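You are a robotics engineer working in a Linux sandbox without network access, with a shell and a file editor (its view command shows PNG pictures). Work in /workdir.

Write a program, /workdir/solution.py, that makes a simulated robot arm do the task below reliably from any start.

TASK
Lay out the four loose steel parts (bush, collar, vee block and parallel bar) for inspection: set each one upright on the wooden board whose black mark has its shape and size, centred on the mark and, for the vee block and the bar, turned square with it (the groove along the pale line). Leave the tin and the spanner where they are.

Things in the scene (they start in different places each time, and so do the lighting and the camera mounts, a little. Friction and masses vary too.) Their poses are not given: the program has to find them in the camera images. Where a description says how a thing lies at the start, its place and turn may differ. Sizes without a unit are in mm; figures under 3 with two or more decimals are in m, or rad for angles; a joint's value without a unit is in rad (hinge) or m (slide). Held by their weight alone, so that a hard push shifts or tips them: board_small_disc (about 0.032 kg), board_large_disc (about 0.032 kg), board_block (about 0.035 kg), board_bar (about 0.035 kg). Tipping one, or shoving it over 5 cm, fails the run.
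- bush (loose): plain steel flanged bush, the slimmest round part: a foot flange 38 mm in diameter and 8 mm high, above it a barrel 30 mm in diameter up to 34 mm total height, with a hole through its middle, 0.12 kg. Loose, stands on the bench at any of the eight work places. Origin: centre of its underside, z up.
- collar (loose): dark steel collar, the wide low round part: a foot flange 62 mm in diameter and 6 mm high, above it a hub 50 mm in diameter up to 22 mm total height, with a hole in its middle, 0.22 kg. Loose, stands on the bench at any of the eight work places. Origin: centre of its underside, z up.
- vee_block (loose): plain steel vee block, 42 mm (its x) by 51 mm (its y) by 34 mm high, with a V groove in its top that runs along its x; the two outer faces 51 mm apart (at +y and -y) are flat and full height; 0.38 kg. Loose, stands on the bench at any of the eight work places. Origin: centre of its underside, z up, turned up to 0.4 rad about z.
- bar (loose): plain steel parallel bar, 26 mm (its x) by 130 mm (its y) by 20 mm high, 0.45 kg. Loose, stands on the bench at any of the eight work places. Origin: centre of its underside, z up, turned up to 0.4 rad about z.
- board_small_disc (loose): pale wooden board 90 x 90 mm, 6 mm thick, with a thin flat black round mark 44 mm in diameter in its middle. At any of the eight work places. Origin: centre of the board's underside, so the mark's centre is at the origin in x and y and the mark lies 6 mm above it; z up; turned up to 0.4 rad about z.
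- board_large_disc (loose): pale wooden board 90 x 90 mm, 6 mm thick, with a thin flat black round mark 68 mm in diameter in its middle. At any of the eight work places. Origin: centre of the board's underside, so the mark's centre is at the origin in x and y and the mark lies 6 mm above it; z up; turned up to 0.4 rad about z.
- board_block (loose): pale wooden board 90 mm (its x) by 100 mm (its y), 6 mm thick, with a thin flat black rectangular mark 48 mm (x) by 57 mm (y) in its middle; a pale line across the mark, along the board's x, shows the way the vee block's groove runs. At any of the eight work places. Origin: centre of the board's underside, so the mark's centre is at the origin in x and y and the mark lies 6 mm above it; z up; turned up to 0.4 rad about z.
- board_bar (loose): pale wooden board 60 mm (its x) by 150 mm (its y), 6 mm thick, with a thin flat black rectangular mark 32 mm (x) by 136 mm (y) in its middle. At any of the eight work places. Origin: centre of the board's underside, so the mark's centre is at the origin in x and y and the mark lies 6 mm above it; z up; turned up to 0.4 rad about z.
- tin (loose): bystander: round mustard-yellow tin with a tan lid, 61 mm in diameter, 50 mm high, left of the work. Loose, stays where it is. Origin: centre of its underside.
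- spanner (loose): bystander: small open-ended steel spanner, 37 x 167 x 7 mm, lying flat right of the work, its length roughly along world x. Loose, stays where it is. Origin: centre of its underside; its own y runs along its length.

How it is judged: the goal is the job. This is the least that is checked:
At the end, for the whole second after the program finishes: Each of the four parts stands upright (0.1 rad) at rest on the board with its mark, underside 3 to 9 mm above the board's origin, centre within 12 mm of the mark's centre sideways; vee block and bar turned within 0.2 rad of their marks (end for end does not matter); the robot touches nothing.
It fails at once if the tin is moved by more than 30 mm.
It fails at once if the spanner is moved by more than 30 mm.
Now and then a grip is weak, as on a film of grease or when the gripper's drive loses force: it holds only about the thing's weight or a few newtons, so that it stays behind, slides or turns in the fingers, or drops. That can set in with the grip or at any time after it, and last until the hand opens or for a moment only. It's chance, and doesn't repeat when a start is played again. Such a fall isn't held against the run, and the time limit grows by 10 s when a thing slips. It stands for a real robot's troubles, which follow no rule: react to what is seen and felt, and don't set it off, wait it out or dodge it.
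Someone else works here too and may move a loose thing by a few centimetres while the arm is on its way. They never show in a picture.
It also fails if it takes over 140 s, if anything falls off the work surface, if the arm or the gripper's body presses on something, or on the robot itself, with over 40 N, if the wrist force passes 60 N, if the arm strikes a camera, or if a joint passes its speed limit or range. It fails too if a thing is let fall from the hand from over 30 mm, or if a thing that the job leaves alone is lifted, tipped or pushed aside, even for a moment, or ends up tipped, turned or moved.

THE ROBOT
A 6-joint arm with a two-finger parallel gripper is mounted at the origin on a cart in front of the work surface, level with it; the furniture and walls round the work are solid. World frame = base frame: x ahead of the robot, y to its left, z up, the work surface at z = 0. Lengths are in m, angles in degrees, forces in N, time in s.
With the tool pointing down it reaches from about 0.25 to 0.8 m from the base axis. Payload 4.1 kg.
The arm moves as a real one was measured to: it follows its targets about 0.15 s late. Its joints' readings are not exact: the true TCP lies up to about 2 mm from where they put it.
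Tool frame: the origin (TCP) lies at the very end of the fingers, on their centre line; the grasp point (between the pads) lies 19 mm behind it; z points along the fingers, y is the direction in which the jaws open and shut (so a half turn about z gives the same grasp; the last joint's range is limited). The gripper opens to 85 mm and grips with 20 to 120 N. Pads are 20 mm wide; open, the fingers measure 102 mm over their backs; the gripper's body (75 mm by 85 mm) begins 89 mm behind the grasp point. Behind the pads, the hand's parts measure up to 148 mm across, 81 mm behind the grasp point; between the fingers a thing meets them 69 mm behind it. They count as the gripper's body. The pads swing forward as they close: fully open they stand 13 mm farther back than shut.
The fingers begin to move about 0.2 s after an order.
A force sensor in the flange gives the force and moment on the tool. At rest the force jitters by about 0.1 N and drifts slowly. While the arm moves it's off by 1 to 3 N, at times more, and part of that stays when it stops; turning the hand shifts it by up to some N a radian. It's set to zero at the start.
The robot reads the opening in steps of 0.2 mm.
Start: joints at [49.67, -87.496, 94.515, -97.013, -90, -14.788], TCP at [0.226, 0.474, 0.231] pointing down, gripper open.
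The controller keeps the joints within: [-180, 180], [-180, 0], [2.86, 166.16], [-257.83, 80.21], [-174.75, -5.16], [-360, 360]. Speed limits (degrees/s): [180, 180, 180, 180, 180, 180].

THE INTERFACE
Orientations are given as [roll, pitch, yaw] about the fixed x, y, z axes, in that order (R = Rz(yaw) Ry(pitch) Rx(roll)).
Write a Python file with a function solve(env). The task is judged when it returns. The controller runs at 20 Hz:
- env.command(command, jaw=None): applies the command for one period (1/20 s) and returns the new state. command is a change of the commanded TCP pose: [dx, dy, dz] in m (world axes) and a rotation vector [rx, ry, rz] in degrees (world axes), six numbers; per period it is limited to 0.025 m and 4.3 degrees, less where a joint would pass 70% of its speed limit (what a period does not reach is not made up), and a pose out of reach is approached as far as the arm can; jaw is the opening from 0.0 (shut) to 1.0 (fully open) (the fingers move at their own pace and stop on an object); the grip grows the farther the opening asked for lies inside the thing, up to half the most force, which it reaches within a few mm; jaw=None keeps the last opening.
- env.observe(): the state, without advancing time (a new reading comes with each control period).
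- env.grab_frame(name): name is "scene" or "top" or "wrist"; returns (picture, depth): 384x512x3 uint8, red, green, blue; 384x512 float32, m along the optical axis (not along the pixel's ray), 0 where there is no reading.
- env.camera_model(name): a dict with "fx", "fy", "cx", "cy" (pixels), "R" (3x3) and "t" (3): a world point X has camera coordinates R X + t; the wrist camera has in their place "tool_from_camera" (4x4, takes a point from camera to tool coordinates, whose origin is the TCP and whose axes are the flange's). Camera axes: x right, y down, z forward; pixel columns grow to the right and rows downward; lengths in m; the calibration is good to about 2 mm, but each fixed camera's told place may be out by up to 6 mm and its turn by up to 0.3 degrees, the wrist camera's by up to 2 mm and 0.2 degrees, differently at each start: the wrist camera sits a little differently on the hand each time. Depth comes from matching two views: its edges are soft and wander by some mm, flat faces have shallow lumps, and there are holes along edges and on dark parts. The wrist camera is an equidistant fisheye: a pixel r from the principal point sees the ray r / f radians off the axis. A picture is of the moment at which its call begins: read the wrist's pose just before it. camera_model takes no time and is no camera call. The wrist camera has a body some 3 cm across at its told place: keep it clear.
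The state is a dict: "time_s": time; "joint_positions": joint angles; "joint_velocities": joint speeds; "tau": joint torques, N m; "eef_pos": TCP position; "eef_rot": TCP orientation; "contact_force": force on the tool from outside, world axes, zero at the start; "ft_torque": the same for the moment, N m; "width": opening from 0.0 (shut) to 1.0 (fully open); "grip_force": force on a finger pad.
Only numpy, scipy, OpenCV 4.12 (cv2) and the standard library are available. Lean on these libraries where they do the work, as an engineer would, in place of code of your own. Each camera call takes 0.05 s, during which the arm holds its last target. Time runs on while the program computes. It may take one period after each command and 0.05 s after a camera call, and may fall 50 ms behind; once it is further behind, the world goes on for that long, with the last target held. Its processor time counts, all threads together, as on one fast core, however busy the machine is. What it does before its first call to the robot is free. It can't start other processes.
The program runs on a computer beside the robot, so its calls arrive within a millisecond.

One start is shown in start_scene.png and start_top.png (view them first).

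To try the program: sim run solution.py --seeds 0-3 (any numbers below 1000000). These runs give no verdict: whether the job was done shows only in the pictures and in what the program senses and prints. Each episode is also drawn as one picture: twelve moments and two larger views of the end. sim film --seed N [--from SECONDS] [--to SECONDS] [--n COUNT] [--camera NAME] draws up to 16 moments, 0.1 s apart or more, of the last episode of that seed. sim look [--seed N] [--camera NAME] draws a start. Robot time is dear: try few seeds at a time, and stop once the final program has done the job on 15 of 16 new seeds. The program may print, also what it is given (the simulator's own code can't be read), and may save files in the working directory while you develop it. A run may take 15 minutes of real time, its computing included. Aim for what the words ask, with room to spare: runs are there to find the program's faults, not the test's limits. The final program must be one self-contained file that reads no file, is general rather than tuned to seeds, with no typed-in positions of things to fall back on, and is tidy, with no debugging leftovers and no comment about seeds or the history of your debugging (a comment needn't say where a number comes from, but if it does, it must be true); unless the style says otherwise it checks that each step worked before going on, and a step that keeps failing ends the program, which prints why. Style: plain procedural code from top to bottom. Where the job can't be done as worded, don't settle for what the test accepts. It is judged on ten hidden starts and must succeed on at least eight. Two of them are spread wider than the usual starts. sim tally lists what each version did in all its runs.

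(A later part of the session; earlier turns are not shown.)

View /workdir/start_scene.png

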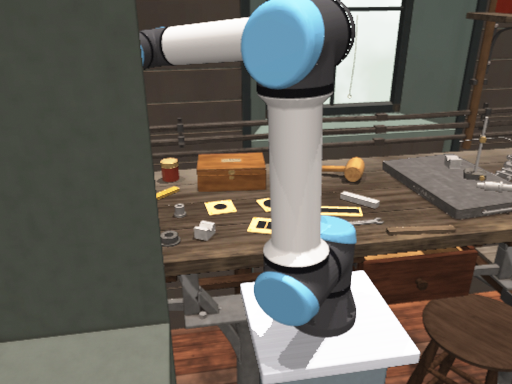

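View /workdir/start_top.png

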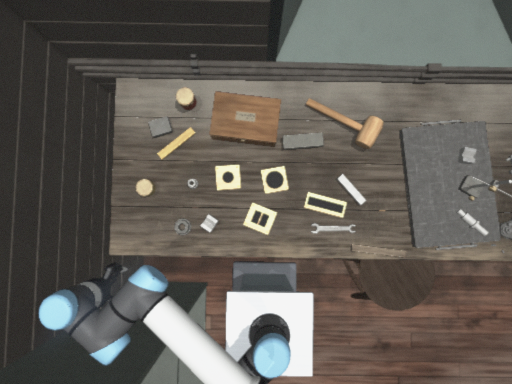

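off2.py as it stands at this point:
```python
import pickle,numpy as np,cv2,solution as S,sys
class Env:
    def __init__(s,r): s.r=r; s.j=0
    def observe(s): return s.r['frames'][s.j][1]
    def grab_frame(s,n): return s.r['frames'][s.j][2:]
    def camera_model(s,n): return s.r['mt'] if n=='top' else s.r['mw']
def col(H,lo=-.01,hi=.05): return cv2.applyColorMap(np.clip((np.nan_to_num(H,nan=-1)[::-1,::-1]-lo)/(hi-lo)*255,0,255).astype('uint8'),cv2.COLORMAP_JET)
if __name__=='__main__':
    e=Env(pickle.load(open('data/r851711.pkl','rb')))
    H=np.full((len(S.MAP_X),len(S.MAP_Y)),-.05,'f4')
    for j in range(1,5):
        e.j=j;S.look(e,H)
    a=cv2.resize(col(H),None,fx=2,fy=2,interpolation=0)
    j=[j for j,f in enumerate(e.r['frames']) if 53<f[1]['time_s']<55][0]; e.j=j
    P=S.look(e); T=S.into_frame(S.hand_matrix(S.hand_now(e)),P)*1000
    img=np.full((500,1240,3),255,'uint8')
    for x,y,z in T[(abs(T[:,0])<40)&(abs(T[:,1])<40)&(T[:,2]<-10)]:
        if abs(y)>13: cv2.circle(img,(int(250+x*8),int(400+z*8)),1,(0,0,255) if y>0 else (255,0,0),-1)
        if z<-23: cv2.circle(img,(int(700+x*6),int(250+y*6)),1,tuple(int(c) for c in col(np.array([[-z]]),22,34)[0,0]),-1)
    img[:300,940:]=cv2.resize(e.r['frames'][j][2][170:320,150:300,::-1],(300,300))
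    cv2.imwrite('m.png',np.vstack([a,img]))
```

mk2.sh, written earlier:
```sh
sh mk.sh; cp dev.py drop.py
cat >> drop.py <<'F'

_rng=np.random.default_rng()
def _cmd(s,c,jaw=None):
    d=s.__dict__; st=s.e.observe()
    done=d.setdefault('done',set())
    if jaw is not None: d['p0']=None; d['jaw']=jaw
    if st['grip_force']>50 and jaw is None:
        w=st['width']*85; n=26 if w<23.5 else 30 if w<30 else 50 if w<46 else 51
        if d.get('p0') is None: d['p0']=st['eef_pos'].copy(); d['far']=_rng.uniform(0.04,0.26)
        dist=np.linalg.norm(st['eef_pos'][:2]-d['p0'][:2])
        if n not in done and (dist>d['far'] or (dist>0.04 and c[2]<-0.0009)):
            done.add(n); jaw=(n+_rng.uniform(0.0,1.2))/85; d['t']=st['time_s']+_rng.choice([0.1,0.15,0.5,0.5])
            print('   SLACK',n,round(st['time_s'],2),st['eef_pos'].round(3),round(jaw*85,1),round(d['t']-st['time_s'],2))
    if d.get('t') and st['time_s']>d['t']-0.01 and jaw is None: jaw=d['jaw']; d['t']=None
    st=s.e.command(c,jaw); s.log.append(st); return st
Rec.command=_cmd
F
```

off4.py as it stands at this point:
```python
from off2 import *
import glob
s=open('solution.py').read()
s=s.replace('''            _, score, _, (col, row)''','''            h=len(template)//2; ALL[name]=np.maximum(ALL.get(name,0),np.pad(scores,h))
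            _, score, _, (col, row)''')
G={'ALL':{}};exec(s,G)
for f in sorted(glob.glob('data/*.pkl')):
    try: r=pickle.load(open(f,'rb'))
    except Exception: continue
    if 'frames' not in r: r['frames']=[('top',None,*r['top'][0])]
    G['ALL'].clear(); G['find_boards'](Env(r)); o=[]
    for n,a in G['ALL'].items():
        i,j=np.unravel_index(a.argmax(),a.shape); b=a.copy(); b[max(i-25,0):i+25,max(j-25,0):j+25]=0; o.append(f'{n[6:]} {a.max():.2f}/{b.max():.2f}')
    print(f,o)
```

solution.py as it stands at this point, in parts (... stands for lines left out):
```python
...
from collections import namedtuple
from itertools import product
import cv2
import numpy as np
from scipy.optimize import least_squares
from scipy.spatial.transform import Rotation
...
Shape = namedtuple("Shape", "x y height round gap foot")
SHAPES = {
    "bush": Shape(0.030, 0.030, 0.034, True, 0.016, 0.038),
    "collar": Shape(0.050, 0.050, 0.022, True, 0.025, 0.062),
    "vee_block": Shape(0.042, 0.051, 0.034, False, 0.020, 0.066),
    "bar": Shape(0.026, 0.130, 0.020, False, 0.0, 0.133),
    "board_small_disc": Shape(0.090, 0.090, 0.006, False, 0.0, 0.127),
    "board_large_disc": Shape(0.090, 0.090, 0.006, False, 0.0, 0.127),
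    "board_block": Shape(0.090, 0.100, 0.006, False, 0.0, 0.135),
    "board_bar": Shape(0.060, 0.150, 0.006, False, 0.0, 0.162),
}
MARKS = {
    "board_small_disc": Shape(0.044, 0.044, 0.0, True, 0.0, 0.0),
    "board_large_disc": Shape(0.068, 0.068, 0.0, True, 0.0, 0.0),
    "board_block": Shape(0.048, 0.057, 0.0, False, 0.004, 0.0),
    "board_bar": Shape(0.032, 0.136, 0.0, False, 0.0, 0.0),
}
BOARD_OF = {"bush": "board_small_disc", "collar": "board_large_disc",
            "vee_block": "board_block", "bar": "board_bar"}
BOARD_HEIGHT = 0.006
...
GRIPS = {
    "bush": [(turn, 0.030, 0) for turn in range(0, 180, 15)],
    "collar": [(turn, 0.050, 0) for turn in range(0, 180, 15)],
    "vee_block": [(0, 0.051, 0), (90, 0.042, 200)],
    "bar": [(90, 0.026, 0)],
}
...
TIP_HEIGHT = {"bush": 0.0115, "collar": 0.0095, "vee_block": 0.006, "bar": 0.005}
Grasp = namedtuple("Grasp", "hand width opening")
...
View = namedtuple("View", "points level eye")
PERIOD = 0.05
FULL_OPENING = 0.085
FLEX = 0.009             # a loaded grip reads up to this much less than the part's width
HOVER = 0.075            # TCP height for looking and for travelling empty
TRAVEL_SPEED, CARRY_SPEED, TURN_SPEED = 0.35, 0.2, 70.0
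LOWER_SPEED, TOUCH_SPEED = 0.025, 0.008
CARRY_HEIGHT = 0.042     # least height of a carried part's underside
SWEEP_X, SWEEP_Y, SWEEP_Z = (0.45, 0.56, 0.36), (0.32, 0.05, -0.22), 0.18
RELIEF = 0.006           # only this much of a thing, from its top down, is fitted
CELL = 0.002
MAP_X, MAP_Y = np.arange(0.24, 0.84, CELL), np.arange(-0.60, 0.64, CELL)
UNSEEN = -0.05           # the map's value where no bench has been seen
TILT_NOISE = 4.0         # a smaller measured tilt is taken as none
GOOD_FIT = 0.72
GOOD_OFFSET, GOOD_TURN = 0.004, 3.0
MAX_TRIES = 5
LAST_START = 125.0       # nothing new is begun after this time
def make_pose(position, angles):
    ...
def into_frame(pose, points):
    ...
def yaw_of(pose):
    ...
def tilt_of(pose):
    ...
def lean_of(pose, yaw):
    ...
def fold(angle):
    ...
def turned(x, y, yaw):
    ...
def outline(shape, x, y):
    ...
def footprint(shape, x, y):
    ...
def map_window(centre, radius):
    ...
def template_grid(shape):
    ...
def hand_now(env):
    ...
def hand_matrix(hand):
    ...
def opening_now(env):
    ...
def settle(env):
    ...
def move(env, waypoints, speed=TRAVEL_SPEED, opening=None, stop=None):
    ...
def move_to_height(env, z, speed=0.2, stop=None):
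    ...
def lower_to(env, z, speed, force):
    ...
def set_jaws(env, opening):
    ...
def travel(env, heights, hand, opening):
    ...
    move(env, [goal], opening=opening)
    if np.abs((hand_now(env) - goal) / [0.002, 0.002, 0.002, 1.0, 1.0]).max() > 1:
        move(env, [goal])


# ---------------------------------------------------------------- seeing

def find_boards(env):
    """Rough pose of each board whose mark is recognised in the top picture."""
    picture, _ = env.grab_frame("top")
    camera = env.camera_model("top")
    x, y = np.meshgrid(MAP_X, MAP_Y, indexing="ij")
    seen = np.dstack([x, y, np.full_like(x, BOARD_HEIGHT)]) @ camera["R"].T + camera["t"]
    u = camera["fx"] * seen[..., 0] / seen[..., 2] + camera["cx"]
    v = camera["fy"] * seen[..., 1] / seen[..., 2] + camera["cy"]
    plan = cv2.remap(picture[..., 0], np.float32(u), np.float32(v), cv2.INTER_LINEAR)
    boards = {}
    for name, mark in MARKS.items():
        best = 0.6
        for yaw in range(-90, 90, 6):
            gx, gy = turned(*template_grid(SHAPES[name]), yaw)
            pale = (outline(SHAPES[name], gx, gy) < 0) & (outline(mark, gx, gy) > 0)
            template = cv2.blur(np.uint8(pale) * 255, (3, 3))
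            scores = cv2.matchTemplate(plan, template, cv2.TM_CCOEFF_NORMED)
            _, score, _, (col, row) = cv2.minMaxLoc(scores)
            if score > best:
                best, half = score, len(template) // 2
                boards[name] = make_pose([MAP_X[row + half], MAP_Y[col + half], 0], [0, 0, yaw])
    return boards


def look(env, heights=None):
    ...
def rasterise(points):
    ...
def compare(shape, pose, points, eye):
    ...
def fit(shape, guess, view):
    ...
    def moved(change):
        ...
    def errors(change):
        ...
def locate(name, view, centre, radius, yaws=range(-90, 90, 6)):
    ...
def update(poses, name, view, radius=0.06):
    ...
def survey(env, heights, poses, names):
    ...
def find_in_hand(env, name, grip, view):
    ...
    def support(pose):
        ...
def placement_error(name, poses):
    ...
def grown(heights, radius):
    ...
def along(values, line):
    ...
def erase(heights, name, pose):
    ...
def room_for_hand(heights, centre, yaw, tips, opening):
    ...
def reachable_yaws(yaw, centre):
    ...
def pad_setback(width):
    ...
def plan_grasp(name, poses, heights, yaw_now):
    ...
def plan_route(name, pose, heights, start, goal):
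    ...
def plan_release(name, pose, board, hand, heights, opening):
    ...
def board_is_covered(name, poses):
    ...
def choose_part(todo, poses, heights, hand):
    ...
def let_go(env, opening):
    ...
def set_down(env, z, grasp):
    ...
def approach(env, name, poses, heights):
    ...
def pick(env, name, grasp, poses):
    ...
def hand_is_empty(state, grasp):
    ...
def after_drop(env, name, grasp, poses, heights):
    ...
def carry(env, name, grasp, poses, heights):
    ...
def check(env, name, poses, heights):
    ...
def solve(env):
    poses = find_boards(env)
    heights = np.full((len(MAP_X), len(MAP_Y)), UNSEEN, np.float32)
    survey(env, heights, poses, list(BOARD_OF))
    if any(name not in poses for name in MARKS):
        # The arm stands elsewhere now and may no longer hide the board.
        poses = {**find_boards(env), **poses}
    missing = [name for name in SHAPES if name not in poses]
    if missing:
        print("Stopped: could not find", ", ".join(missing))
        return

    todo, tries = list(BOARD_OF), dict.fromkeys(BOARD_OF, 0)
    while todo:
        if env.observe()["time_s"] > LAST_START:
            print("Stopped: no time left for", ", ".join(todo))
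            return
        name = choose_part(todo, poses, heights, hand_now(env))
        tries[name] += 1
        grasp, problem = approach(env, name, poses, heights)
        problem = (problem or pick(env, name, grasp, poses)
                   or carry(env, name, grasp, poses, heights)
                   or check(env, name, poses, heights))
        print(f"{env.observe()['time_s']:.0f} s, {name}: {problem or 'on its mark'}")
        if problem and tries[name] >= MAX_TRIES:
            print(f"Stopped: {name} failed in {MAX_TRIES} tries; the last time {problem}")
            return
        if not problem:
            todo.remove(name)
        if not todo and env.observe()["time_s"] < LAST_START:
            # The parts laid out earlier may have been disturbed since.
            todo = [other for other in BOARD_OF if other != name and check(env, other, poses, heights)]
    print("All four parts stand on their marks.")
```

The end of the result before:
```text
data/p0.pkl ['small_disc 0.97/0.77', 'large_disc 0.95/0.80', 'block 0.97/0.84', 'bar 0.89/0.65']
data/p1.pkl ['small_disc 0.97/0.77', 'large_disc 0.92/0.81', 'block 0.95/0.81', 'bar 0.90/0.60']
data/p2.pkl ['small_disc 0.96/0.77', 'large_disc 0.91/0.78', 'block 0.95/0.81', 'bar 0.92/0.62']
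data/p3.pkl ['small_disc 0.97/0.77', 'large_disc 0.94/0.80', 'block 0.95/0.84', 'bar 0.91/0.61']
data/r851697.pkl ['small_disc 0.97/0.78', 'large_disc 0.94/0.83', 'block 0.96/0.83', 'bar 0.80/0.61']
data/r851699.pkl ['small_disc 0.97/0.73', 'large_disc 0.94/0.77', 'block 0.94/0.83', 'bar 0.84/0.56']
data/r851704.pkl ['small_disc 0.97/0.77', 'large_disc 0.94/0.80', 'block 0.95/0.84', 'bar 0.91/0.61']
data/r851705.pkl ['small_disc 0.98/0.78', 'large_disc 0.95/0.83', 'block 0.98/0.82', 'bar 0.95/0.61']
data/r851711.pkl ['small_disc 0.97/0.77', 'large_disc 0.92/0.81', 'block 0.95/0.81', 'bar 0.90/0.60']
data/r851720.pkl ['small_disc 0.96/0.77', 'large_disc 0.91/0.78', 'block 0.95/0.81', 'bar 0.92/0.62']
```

```bash
cd /workdir; python3 - <<'E'
s=open('solution.py').read()
def rep(a,b):
    global s
    assert s.count(a)==1,(a,s.count(a))
    s=s.replace(a,b)
def between(a,b,new):
    global s
    i=s.index(a); j=s.index(b,i) if b else len(s)
    s=s[:i]+new+s[j:]
between("    boards = {}\n","def look(",'''    scores, turns = {}, {}
    for name, mark in MARKS.items():
        scores[name], turns[name] = np.zeros_like(x), np.zeros_like(x)
        for yaw in range(-45, 45, 6) if mark.round else range(-90, 90, 6):
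            gx, gy = turned(*template_grid(SHAPES[name]), yaw)
            pale = (outline(SHAPES[name], gx, gy) < 0) & (outline(mark, gx, gy) > 0)
            template = cv2.blur(np.uint8(pale) * 255, (3, 3))
            match = np.pad(cv2.matchTemplate(plan, template, cv2.TM_CCOEFF_NORMED), len(template) // 2)
            turns[name][match > scores[name]] = yaw
            scores[name] = np.maximum(scores[name], match)

    # The boards look alike, so the surest match claims its place first.
    boards = {}
    while scores:
        name = max(scores, key=lambda name: scores[name].max())
        match = scores.pop(name)
        cell = np.unravel_index(match.argmax(), match.shape)
        if match[cell] > 0.6:
            boards[name] = make_pose([x[cell], y[cell], 0.0], [0, 0, turns[name][cell]])
            print("   board", name, match[cell].round(2), x[cell].round(3), y[cell].round(3), turns[name][cell])  # DBG
            for other in scores.values():
                other[np.hypot(x - x[cell], y - y[cell]) < 0.06] = 0.0
    return boards


''')
open('solution.py','w').write(s)
E
cat > off4.py <<'E'
from off2 import *
import glob
s=open('solution.py').read()
s=s.replace('''            turns[name][match > s''','''            if name=='board_block': ALL[yaw]=match
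            turns[name][match > s''').replace('print("   board"','("   board"')
G={'ALL':{}};exec(s,G)
for f in sorted(glob.glob('data/*.pkl')):
    try: r=pickle.load(open(f,'rb'))
    except Exception: continue
    if 'frames' not in r: r['frames']=[('top',None,*r['top'][0])]
    B=G['find_boards'](Env(r)); p=B['board_block']; y=round(S.yaw_of(p)); i=np.searchsorted(S.MAP_X,p[0,3]);j=np.searchsorted(S.MAP_Y,p[1,3])
    print(len(B),y,[G['ALL'][int(S.fold(y+d))][i-5:i+5,j-5:j+5].max().round(2) for d in (0,90)])
E
python3 off4.py; sh mk2.sh; sim run drop.py --seeds 5,8 > o2.txt; grep -v "locate\|gripped\|in hand" o2.txt
```

```text
4 -24 [np.float32(0.97), np.float32(0.78)]
4 0 [np.float32(0.95), np.float32(0.79)]
4 -18 [np.float32(0.95), np.float32(0.77)]
4 0 [np.float32(0.95), np.float32(0.79)]
4 0 [np.float32(0.96), np.float32(0.8)]
4 -12 [np.float32(0.94), np.float32(0.73)]
4 0 [np.float32(0.95), np.float32(0.79)]
4 18 [np.float32(0.98), np.float32(0.78)]
4 0 [np.float32(0.95), np.float32(0.79)]
4 -18 [np.float32(0.95), np.float32(0.77)]
seed 5: ran (110.42 s, 4.82 s of it while the program computed)
  peaks (forces smoothed over 0.04 s; joint_speed as a share of its limit): {'wrist_N': 17.75, 'joint_speed': 0.32}
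  printed:
       board board_small_disc 0.98 0.576 -0.098 -9.0
       board board_block 0.96 0.448 0.06 -12.0
       board board_large_disc 0.94 0.588 0.044 -21.0
       board board_bar 0.92 0.516 0.428 18.0
       route 1.05 [[0.44, -0.13], [0.58, -0.03], [0.65, 0.3], [0.52, 0.43]] 0.009 0.047 60 108
       lost at 11.625 [ 4.4200e-01 -1.2600e-01  4.6000e-02  5.9831e+01  3.0000e-03]
    13 s, bar: it slipped out of the fingers
       route 1.04 [[0.43, -0.12], [0.57, -0.03], [0.65, 0.3], [0.52, 0.43]] 0.008 0.047 60 108
       SLACK 26 18.38 [ 0.527 -0.062  0.047] 26.8 0.5
       lost at 19.5833 [6.0400e-01 9.7000e-02 4.8000e-02 8.0632e+01 4.0000e-03]
    21 s, bar: it slipped out of the fingers
       route 0.78 [[0.59, -0.02], [0.62, 0.07], [0.63, 0.35], [0.52, 0.43]] 0.013 0.047 67 108
       lost at 26.85 [ 5.870e-01 -2.300e-02  4.700e-02  6.693e+01 -4.000e-03]
    28 s, bar: it slipped out of the fingers
       route 0.78 [[0.59, -0.02], [0.62, 0.07], [0.63, 0.35], [0.52, 0.43]] 0.013 0.047 67 108
       down 0.2 [-0.7 -1.2 -1.9] 60
       error bar 0.6 0.5 0.0 6.0
    41 s, bar: on its mark
       route 0.3 [[0.51, 0.27], [0.49, 0.23], [0.46, 0.1], [0.45, 0.06]] 0.007 0.052 85 -13
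       SLACK 51 49.27 [0.453 0.057 0.051] 51.9 0.5
       down 23.2 [ 3.4 -1.6 -0.2] 0
       error vee_block 18.6 22.9 0.0 5.9
    53 s, vee_block: it is 19 mm and 23 degrees off its mark
       route 0.04 [[0.47, 0.06], [0.47, 0.06], [0.46, 0.06], [0.45, 0.06]] 0.007 0.046 9 -14
       down 0.1 [ 3.8 -1.2  0.6] 63
       error vee_block 0.5 1.0 0.0 6.0
    65 s, vee_block: on its mark
       route 0.48 [[0.57, 0.22], [0.55, 0.16], [0.5, -0.03], [0.58, -0.1]] 0.007 0.053 -14 -14
       SLACK 30 71.49 [0.51  0.003 0.053] 30.0 0.5
       lost at 72.4917 [  0.576  -0.098   0.053 -13.652  -0.017]
    74 s, bush: it slipped out of the fingers
       route 0.12 [[0.52, -0.07], [0.53, -0.08], [0.56, -0.09], [0.58, -0.1]] 0.007 0.053 -14 -14
       down 0.7 [ 4.  -1.8  2.8] 60
       error bush 1.3 0.0 0.0 6.1
    85 s, bush: on its mark
       route 0.55 [[0.53, -0.29], [0.45, -0.21], [0.53, -0.02], [0.59, 0.04]] 0.007 0.05 -14 -14
       SLACK 50 90.84 [ 0.461 -0.221  0.05 ] 50.6 0.15
       lost at 91.6917 [  0.484  -0.119   0.05  -13.645  -0.022]
    93 s, collar: it slipped out of the fingers
       route 0.35 [[0.46, -0.16], [0.46, -0.11], [0.54, 0.02], [0.59, 0.04]] 0.007 0.049 -14 -14
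       down 0.4 [ 3.3 -1.7  0.3] 62
       error collar 1.0 0.0 0.0 5.9
    105 s, collar: on its mark
       error bush 1.4 0.0 0.0 6.0
       error vee_block 0.6 0.6 0.0 5.9
       error bar 0.6 0.5 0.0 6.0
    All four parts stand on their marks.
    rec 851721
seed 8: ran (98.37 s, 3.92 s of it while the program computed)
  peaks (forces smoothed over 0.04 s; joint_speed as a share of its limit): {'wrist_N': 29.03, 'joint_speed': 0.42}; upsets: ['bush was moved 16 mm at 21.1 s']
  printed:
       board board_block 0.97 0.586 -0.254 -12.0
       board board_small_disc 0.97 0.42 -0.158 15.0
       board board_large_disc 0.93 0.384 0.208 -9.0
       board board_bar 0.83 0.608 0.044 -6.0
       route 1.09 [[0.58, -0.11], [0.42, -0.13], [0.34, 0.09], [0.38, 0.21]] 0.034 0.06 0 0
       SLACK 50 13.0 [ 0.377 -0.013  0.06 ] 50.6 0.15
       lost at 13.9 [ 0.342  0.097  0.061  0.019 -0.021]
    15 s, collar: it slipped out of the fingers
       route 0.26 [[0.36, 0.04], [0.34, 0.08], [0.38, 0.17], [0.38, 0.21]] 0.007 0.049 0 0
       down 0.3 [-1.   5.3  1.3] 62
       error collar 1.2 0.0 0.0 6.0
    27 s, collar: on its mark
       route 0.23 [[0.48, 0.09], [0.51, 0.08], [0.58, 0.05], [0.61, 0.04]] 0.007 0.047 -9 -96
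       SLACK 26 33.14 [0.593 0.049 0.047] 26.3 0.1
       lost at 33.6917 [ 6.0800e-01  4.3000e-02  4.7000e-02 -9.6001e+01 -4.6000e-02]
    35 s, bar: it slipped out of the fingers
       route 0.33 [[0.48, -0.05], [0.5, -0.09], [0.56, -0.21], [0.59, -0.25]] 0.007 0.046 42 -12
       SLACK 51 44.88 [ 0.59  -0.253  0.045] 51.4 0.1
       down 28.9 [-1.5  4.   3.1] 5
       error vee_block 5.1 1.1 0.0 5.8
    48 s, vee_block: it is 5 mm and 1 degrees off its mark
       route 0.01 [[0.59, -0.25], [0.59, -0.25], [0.59, -0.25], [0.59, -0.25]] 0.007 0.046 -13 -12
       down -0.1 [-0.9  5.8 -1.7] 63
       error vee_block 1.3 0.7 0.0 5.9
    58 s, vee_block: on its mark
       route 0.6 [[0.53, 0.35], [0.51, 0.25], [0.42, -0.05], [0.42, -0.16]] 0.007 0.053 19 19
       SLACK 30 66.61 [0.493 0.207 0.053] 30.7 0.5
       lost at 67.8083 [ 4.4100e-01  2.7000e-02  5.3000e-02  1.8601e+01 -8.0000e-03]
    69 s, bush: it slipped out of the fingers
       route 0.39 [[0.47, 0.15], [0.46, 0.09], [0.43, -0.1], [0.42, -0.16]] 0.007 0.053 19 19
       lost at 75.5583 [ 4.5000e-01  1.5000e-02  5.3000e-02  1.8595e+01 -3.0000e-03]
    77 s, bush: it slipped out of the fingers
       route 0.27 [[0.44, 0.04], [0.44, -0.0], [0.42, -0.12], [0.42, -0.16]] 0.007 0.053 19 19
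       lost at 81.5667 [ 4.4100e-01  3.7000e-02  5.2000e-02  1.8608e+01 -7.0000e-03]
    83 s, bush: it slipped out of the fingers
       route 0.27 [[0.44, 0.04], [0.44, -0.0], [0.42, -0.12], [0.42, -0.16]] 0.007 0.053 19 19
       down 0.7 [-1.4  4.   5.3] 60
       error bush 1.6 0.0 0.0 6.0
    94 s, bush: on its mark
    96 s, bar: there is no room for the fingers beside it
    96 s, bar: there is no room for the fingers beside it
    97 s, bar: there is no room for the fingers beside it
    97 s, bar: there is no room for the fingers beside it
    Stopped: bar failed in 5 tries; the last time there is no room for the fingers beside it
    rec 851723
seed 5 drawn, picture: /workdir/pics/film_16_5.png
seed 8 drawn, picture: /workdir/pics/film_16_8.png
2 run
```

```bash
cd /workdir; python3 -c "
import pickle
for k,ws in (('851721',((10.1,11.0),(25.3,26.2))),('851723',((73.3,75.2),(79.6,81.2)))):
  r=pickle.load(open(f'data/r{k}.pkl','rb'))
  for a,b in ws:
    print()
    for s in r['log']:
      if a<s['time_s']<b: print(round(s['time_s'],2),round(s['width']*85,1),round(s['grip_force'],1),s['contact_force'].round(1),(s['eef_pos']*1000).round(1))
"; tail -22 o2.txt;  awk '/^seed 8: /,0' o2.txt | grep -B3 -A4 "lost at 33"
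```

View /workdir/pics/film_16_8.png

```text

10.12 47.9 0.0 [ 1.2 -0.2  0.2] [ 441.7 -126.3    4.8]
10.17 47.9 0.0 [ 1.  -0.3 -0. ] [ 441.6 -126.3    4.7]
10.22 47.9 0.0 [ 1.1 -0.5  0.2] [ 441.7 -126.3    4.7]
10.27 47.9 0.0 [ 0.9 -0.1 -0.3] [ 441.7 -126.3    4.6]
10.32 47.9 0.0 [ 1.  -0.6 -0.1] [ 441.7 -126.3    4.6]
10.37 42.2 0.0 [ 1.3 -0.4 -0.4] [ 441.7 -126.4    4.6]
10.42 34.7 0.0 [ 1.4 -0.3 -0.2] [ 441.7 -126.4    4.6]
10.47 27.2 3.4 [-4.4  3.2  6.2] [ 441.6 -126.3    4.6]
10.52 21.7 60.4 [ 1.4 -0.2  4.8] [ 442.1 -126.5    5. ]
10.57 21.7 60.7 [0.6 0.7 7.4] [ 442.1 -126.6    5. ]
10.62 21.7 60.7 [0.8 0.7 6.9] [ 442.1 -126.6    5. ]
10.67 21.7 60.7 [1.3 0.3 5.1] [ 442.1 -126.6    5.1]
10.72 21.7 60.1 [ 1.9 -0.3 -0.3] [ 442.  -126.5    5.1]
10.77 23.1 43.9 [ 1.1  0.2 -2.8] [ 441.6 -126.3    5.4]
10.82 23.8 27.5 [ 1.1  0.3 -2.3] [ 441.5 -126.3    6.5]
10.87 23.8 26.4 [ 0.8 -0.5 -2.5] [ 441.5 -126.3    8.4]
10.92 23.8 24.8 [ 0.4 -0.4 -1.6] [ 441.5 -126.2   11.1]
10.97 23.8 22.5 [ 1.1 -0.  -1.9] [ 441.5 -126.2   14.6]

25.35 47.9 0.0 [ 0.3 -0.3 -0.2] [587.4 -23.4  11. ]
25.4 47.9 0.0 [-0.1 -0.6  0.2] [587.4 -23.4  10.9]
25.45 47.9 0.0 [ 0.1 -0.3  0.2] [587.4 -23.4  10.8]
25.5 47.9 0.0 [ 0.2 -0.6  0.1] [587.4 -23.4  10.7]
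25.55 47.9 0.0 [-0.1 -0.6  0.1] [587.4 -23.4  10.7]
25.6 47.9 0.0 [ 0.1 -0.8  0.2] [587.4 -23.4  10.7]
25.65 42.2 0.0 [ 0.  -0.3 -0.1] [587.5 -23.4  10.7]
25.7 34.7 0.0 [-0.  -0.5  0.3] [587.4 -23.4  10.7]
25.75 27.2 3.0 [-7.9  3.6  5.2] [587.4 -23.4  10.7]
25.8 21.7 60.4 [ 0.2 -0.5  1.6] [587.8 -23.5  11.1]
25.85 21.7 60.9 [-0.5 -0.4  5.8] [587.8 -23.5  11.1]
25.9 21.7 60.9 [-0.8 -0.2  5.9] [587.8 -23.5  11.2]
25.95 21.7 60.9 [-0.6 -0.4  5.3] [587.8 -23.5  11.2]
26.0 21.7 60.6 [ 0.8 -0.7 -0.3] [587.7 -23.5  11.2]
26.05 25.3 8.4 [ 0.4 -0.9 -1.1] [587.4 -23.4  11.4]
26.1 25.3 8.2 [ 0.7 -0.9 -0.8] [587.4 -23.4  12.6]
26.15 25.3 9.4 [-0.1 -0.6 -1.1] [587.4 -23.5  14.5]

73.31 25.3 60.2 [-2.2  3.4  7.8] [473.2 149.   11.3]
73.36 25.3 60.2 [-1.8  3.3  7.3] [473.2 149.   11.3]
73.41 25.3 59.7 [-1.4  3.5  1.1] [473.1 149.   11.4]
73.46 25.3 59.4 [-1.4  2.8 -2.1] [472.8 148.9  11.6]
73.51 25.3 59.4 [-1.7  3.7 -1.9] [472.5 148.9  12.7]
73.56 25.3 59.4 [-1.8  3.9 -2.2] [472.5 149.   14.5]
73.61 25.3 59.4 [-2.1  3.5 -2. ] [472.5 148.9  17.2]
73.66 25.3 59.4 [-2.7  4.1 -1.8] [472.5 148.9  20.7]
73.71 25.3 59.4 [-2.5  4.4 -2.2] [472.5 149.   25.1]
73.76 25.3 59.4 [-1.5  3.4 -1.3] [472.6 148.9  30. ]
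73.81 25.3 59.4 [-2.   4.2 -1. ] [472.7 148.9  34.8]
73.86 25.3 59.4 [-2.1  3.4 -1.2] [472.8 149.   39.4]
73.91 25.3 59.4 [-1.8  3.5 -1.3] [472.8 149.   43.3]
73.96 25.3 59.5 [-2.5  3.  -1.2] [472.8 149.   46.5]
74.01 25.3 59.4 [-2.   3.7 -1.4] [472.8 149.   49. ]
74.06 25.3 59.5 [-1.6  3.8 -1.5] [472.8 149.   50.5]
74.11 25.3 59.4 [-1.8  3.7 -2.1] [472.8 149.   51.4]
74.16 25.3 59.4 [-1.9  3.8 -2. ] [472.7 149.   51.9]
74.21 25.3 59.4 [-2.2  4.2 -2.2] [472.7 149.   52.2]
74.36 25.3 59.4 [-2.2  3.7 -2.2] [472.6 149.   52.4]
74.41 25.3 59.4 [-1.7  3.9 -1.9] [472.6 148.7  52.4]
74.46 25.3 59.4 [-1.7  3.6 -1.9] [472.4 147.7  52.4]
74.51 25.3 59.4 [-0.9  4.2 -1.8] [472.1 145.8  52.4]
74.56 25.3 59.4 [-1.3  3.5 -1.2] [471.6 142.7  52.4]
74.61 25.3 59.4 [-0.7  3.4 -0.2] [470.9 138.3  52.5]
74.66 25.3 59.4 [-2.2  4.1 -0.8] [470.1 132.6  52.6]
74.71 25.3 59.4 [-3.   3.8 -0.2] [468.9 125.6  52.7]
74.76 25.3 59.4 [-2.4  3.4 -1.6] [467.7 117.5  52.8]
74.81 25.3 59.4 [-2.8  2.5 -1. ] [466.3 108.6  52.9]
74.86 25.3 59.4 [-1.2  2.4 -0.6] [464.9  99.4  53. ]
74.91 25.3 59.2 [-1.   3.1 -1.8] [463.4  90.   53. ]
74.96 25.3 59.2 [-2.1  1.4 -1.5] [461.8  80.6  53. ]
75.01 28.7 9.4 [-2.8  3.2 -1. ] [460.2  71.   53.1]
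75.06 28.7 7.2 [-2.1  4.9 -1.6] [458.6  61.5  53.1]
75.11 26.0 0.0 [-3.2  4.3 -0.2] [457.   51.9  53.1]
75.16 16.6 0.0 [-2.9  3.8 -0. ] [455.4  42.3  53.2]

79.61 52.0 0.0 [-1.3  4.2 -0.2] [441.   36.5  18.1]
79.66 52.0 0.0 [-1.5  3.7  0.1] [441.   36.5  16.8]
79.71 52.0 0.0 [-2.   4.   0.1] [441.1  36.5  15.7]
79.76 52.0 0.0 [-2.2  3.4  0.5] [441.   36.6  14.5]
79.81 52.0 0.0 [-2.2  2.8 -0.2] [441.   36.5  13.5]
79.86 52.0 0.0 [-2.4  3.2 -0.2] [441.   36.6  12.7]
79.91 52.0 0.0 [-2.2  3.5 -0. ] [441.   36.6  12. ]
79.96 52.0 0.0 [-2.1  3.1 -0.6] [441.   36.6  11.5]
80.01 52.0 0.0 [-2.1  3.1  0.1] [441.   36.5  11.2]
80.06 52.0 0.0 [-2.   3.2  0.6] [441.   36.6  11. ]
80.11 52.0 0.0 [-2.   2.9  0.5] [441.   36.6  10.9]
80.16 52.0 0.0 [-1.7  3.1  0.5] [441.   36.6  10.8]
80.21 52.0 0.0 [-1.5  2.8  0.1] [441.   36.6  10.8]
80.26 52.0 0.0 [-2.   3.   0.3] [441.   36.5  10.8]
80.31 46.0 0.0 [-1.9  2.9  0.3] [441.   36.6  10.8]
80.36 38.5 0.0 [-1.8  3.  -0. ] [441.   36.6  10.8]
80.41 31.1 0.0 [-2.   2.9  0.3] [441.   36.6  10.8]
80.46 25.5 59.6 [-1.9  2.9  9.7] [441.5  36.4  11.2]
80.51 25.5 59.8 [-2.4  3.4  9.5] [441.6  36.4  11.3]
80.56 25.5 59.8 [-2.5  3.2  9.6] [441.6  36.4  11.3]
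80.61 25.5 59.4 [-1.3  3.8  3.8] [441.6  36.4  11.3]
80.66 25.5 59.2 [-1.6  3.2  1.4] [441.4  36.4  11.3]
80.71 28.9 9.8 [-2.1  3.5 -0.9] [441.   36.5  11.6]
80.76 29.4 2.1 [-1.6  3.7 -0. ] [440.9  36.5  12.7]
80.81 29.4 2.0 [-1.1  3.4 -0.7] [440.9  36.6  14.6]
80.86 29.4 2.0 [-1.4  4.2 -1.6] [440.9  36.5  17.3]
80.91 29.1 2.8 [-0.8  2.7 -1.8] [440.9  36.6  20.8]
80.96 29.1 2.9 [-1.   2.5 -1.6] [440.9  36.5  25.1]
81.01 28.9 2.9 [-1.   3.7 -0.5] [441.   36.5  30. ]
81.06 24.6 0.0 [-0.9  4.4 -0. ] [441.1  36.5  34.9]
81.11 16.4 0.0 [-1.8  4.7 -0.8] [441.2  36.5  39.4]
81.16 15.9 0.0 [-1.5  3.8 -0.5] [441.2  36.5  43.3]
       route 0.27 [[0.44, 0.04], [0.44, -0.0], [0.42, -0.12], [0.42, -0.16]] 0.007 0.053 19 19
       in hand bush 0.94 [ 0.3 -0.4  0.1] 0.1 0.1 59.24051595182391 0.025531850117096022
       locate board_small_disc 0.59 0.99 [ 4.216e+02 -1.577e+02  2.000e-01] 13.0 0.0
       in hand bush 0.94 [0.4 0.1 0.3] 0.1 0.1 59.243627321047825 0.025531850117096022
       down 0.7 [-1.4  4.   5.3] 60
       locate board_small_disc 0.82 0.96 [ 4.215e+02 -1.584e+02  2.000e-01] 13.1 0.0
       locate bush 0.86 0.93 [ 422.9 -159.2    6. ] -0.0 0.0
       error bush 1.6 0.0 0.0 6.0
    94 s, bush: on its mark
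       locate bar 0.77 0.97 [636.3  40.8   6.2] 0.3 0.0
    96 s, bar: there is no room for the fingers beside it
       locate bar 0.82 0.97 [636.6  40.8   6.2] 0.4 0.0
    96 s, bar: there is no room for the fingers beside it
       locate bar 0.77 0.98 [636.4  41.    6.2] 0.4 0.0
    97 s, bar: there is no room for the fingers beside it
       locate bar 0.8 0.97 [636.5  40.8   6.2] 0.7 0.0
    97 s, bar: there is no room for the fingers beside it
    Stopped: bar failed in 5 tries; the last time there is no room for the fingers beside it
    rec 851723
seed 5 drawn, picture: /workdir/pics/film_16_5.png
seed 8 drawn, picture: /workdir/pics/film_16_8.png
2 run
       route 0.23 [[0.48, 0.09], [0.51, 0.08], [0.58, 0.05], [0.61, 0.04]] 0.007 0.047 -9 -96
       in hand bar 0.97 [-0.7 -0.2 -0.1] 0.3 0.1 59.460830980024184 0.021677985948477755
       SLACK 26 33.14 [0.593 0.049 0.047] 26.3 0.1
       lost at 33.6917 [ 6.0800e-01  4.3000e-02  4.7000e-02 -9.6001e+01 -4.6000e-02]
       locate bar 0.72 0.96 [636.9  40.9   6.1] 0.1 0.0
    35 s, bar: it slipped out of the fingers
       locate vee_block 0.9 0.98 [478.2 -45.4  -0. ] 42.0 0.0
       locate vee_block 0.88 0.97 [ 4.784e+02 -4.470e+01 -1.000e-01] 42.4 0.0
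```

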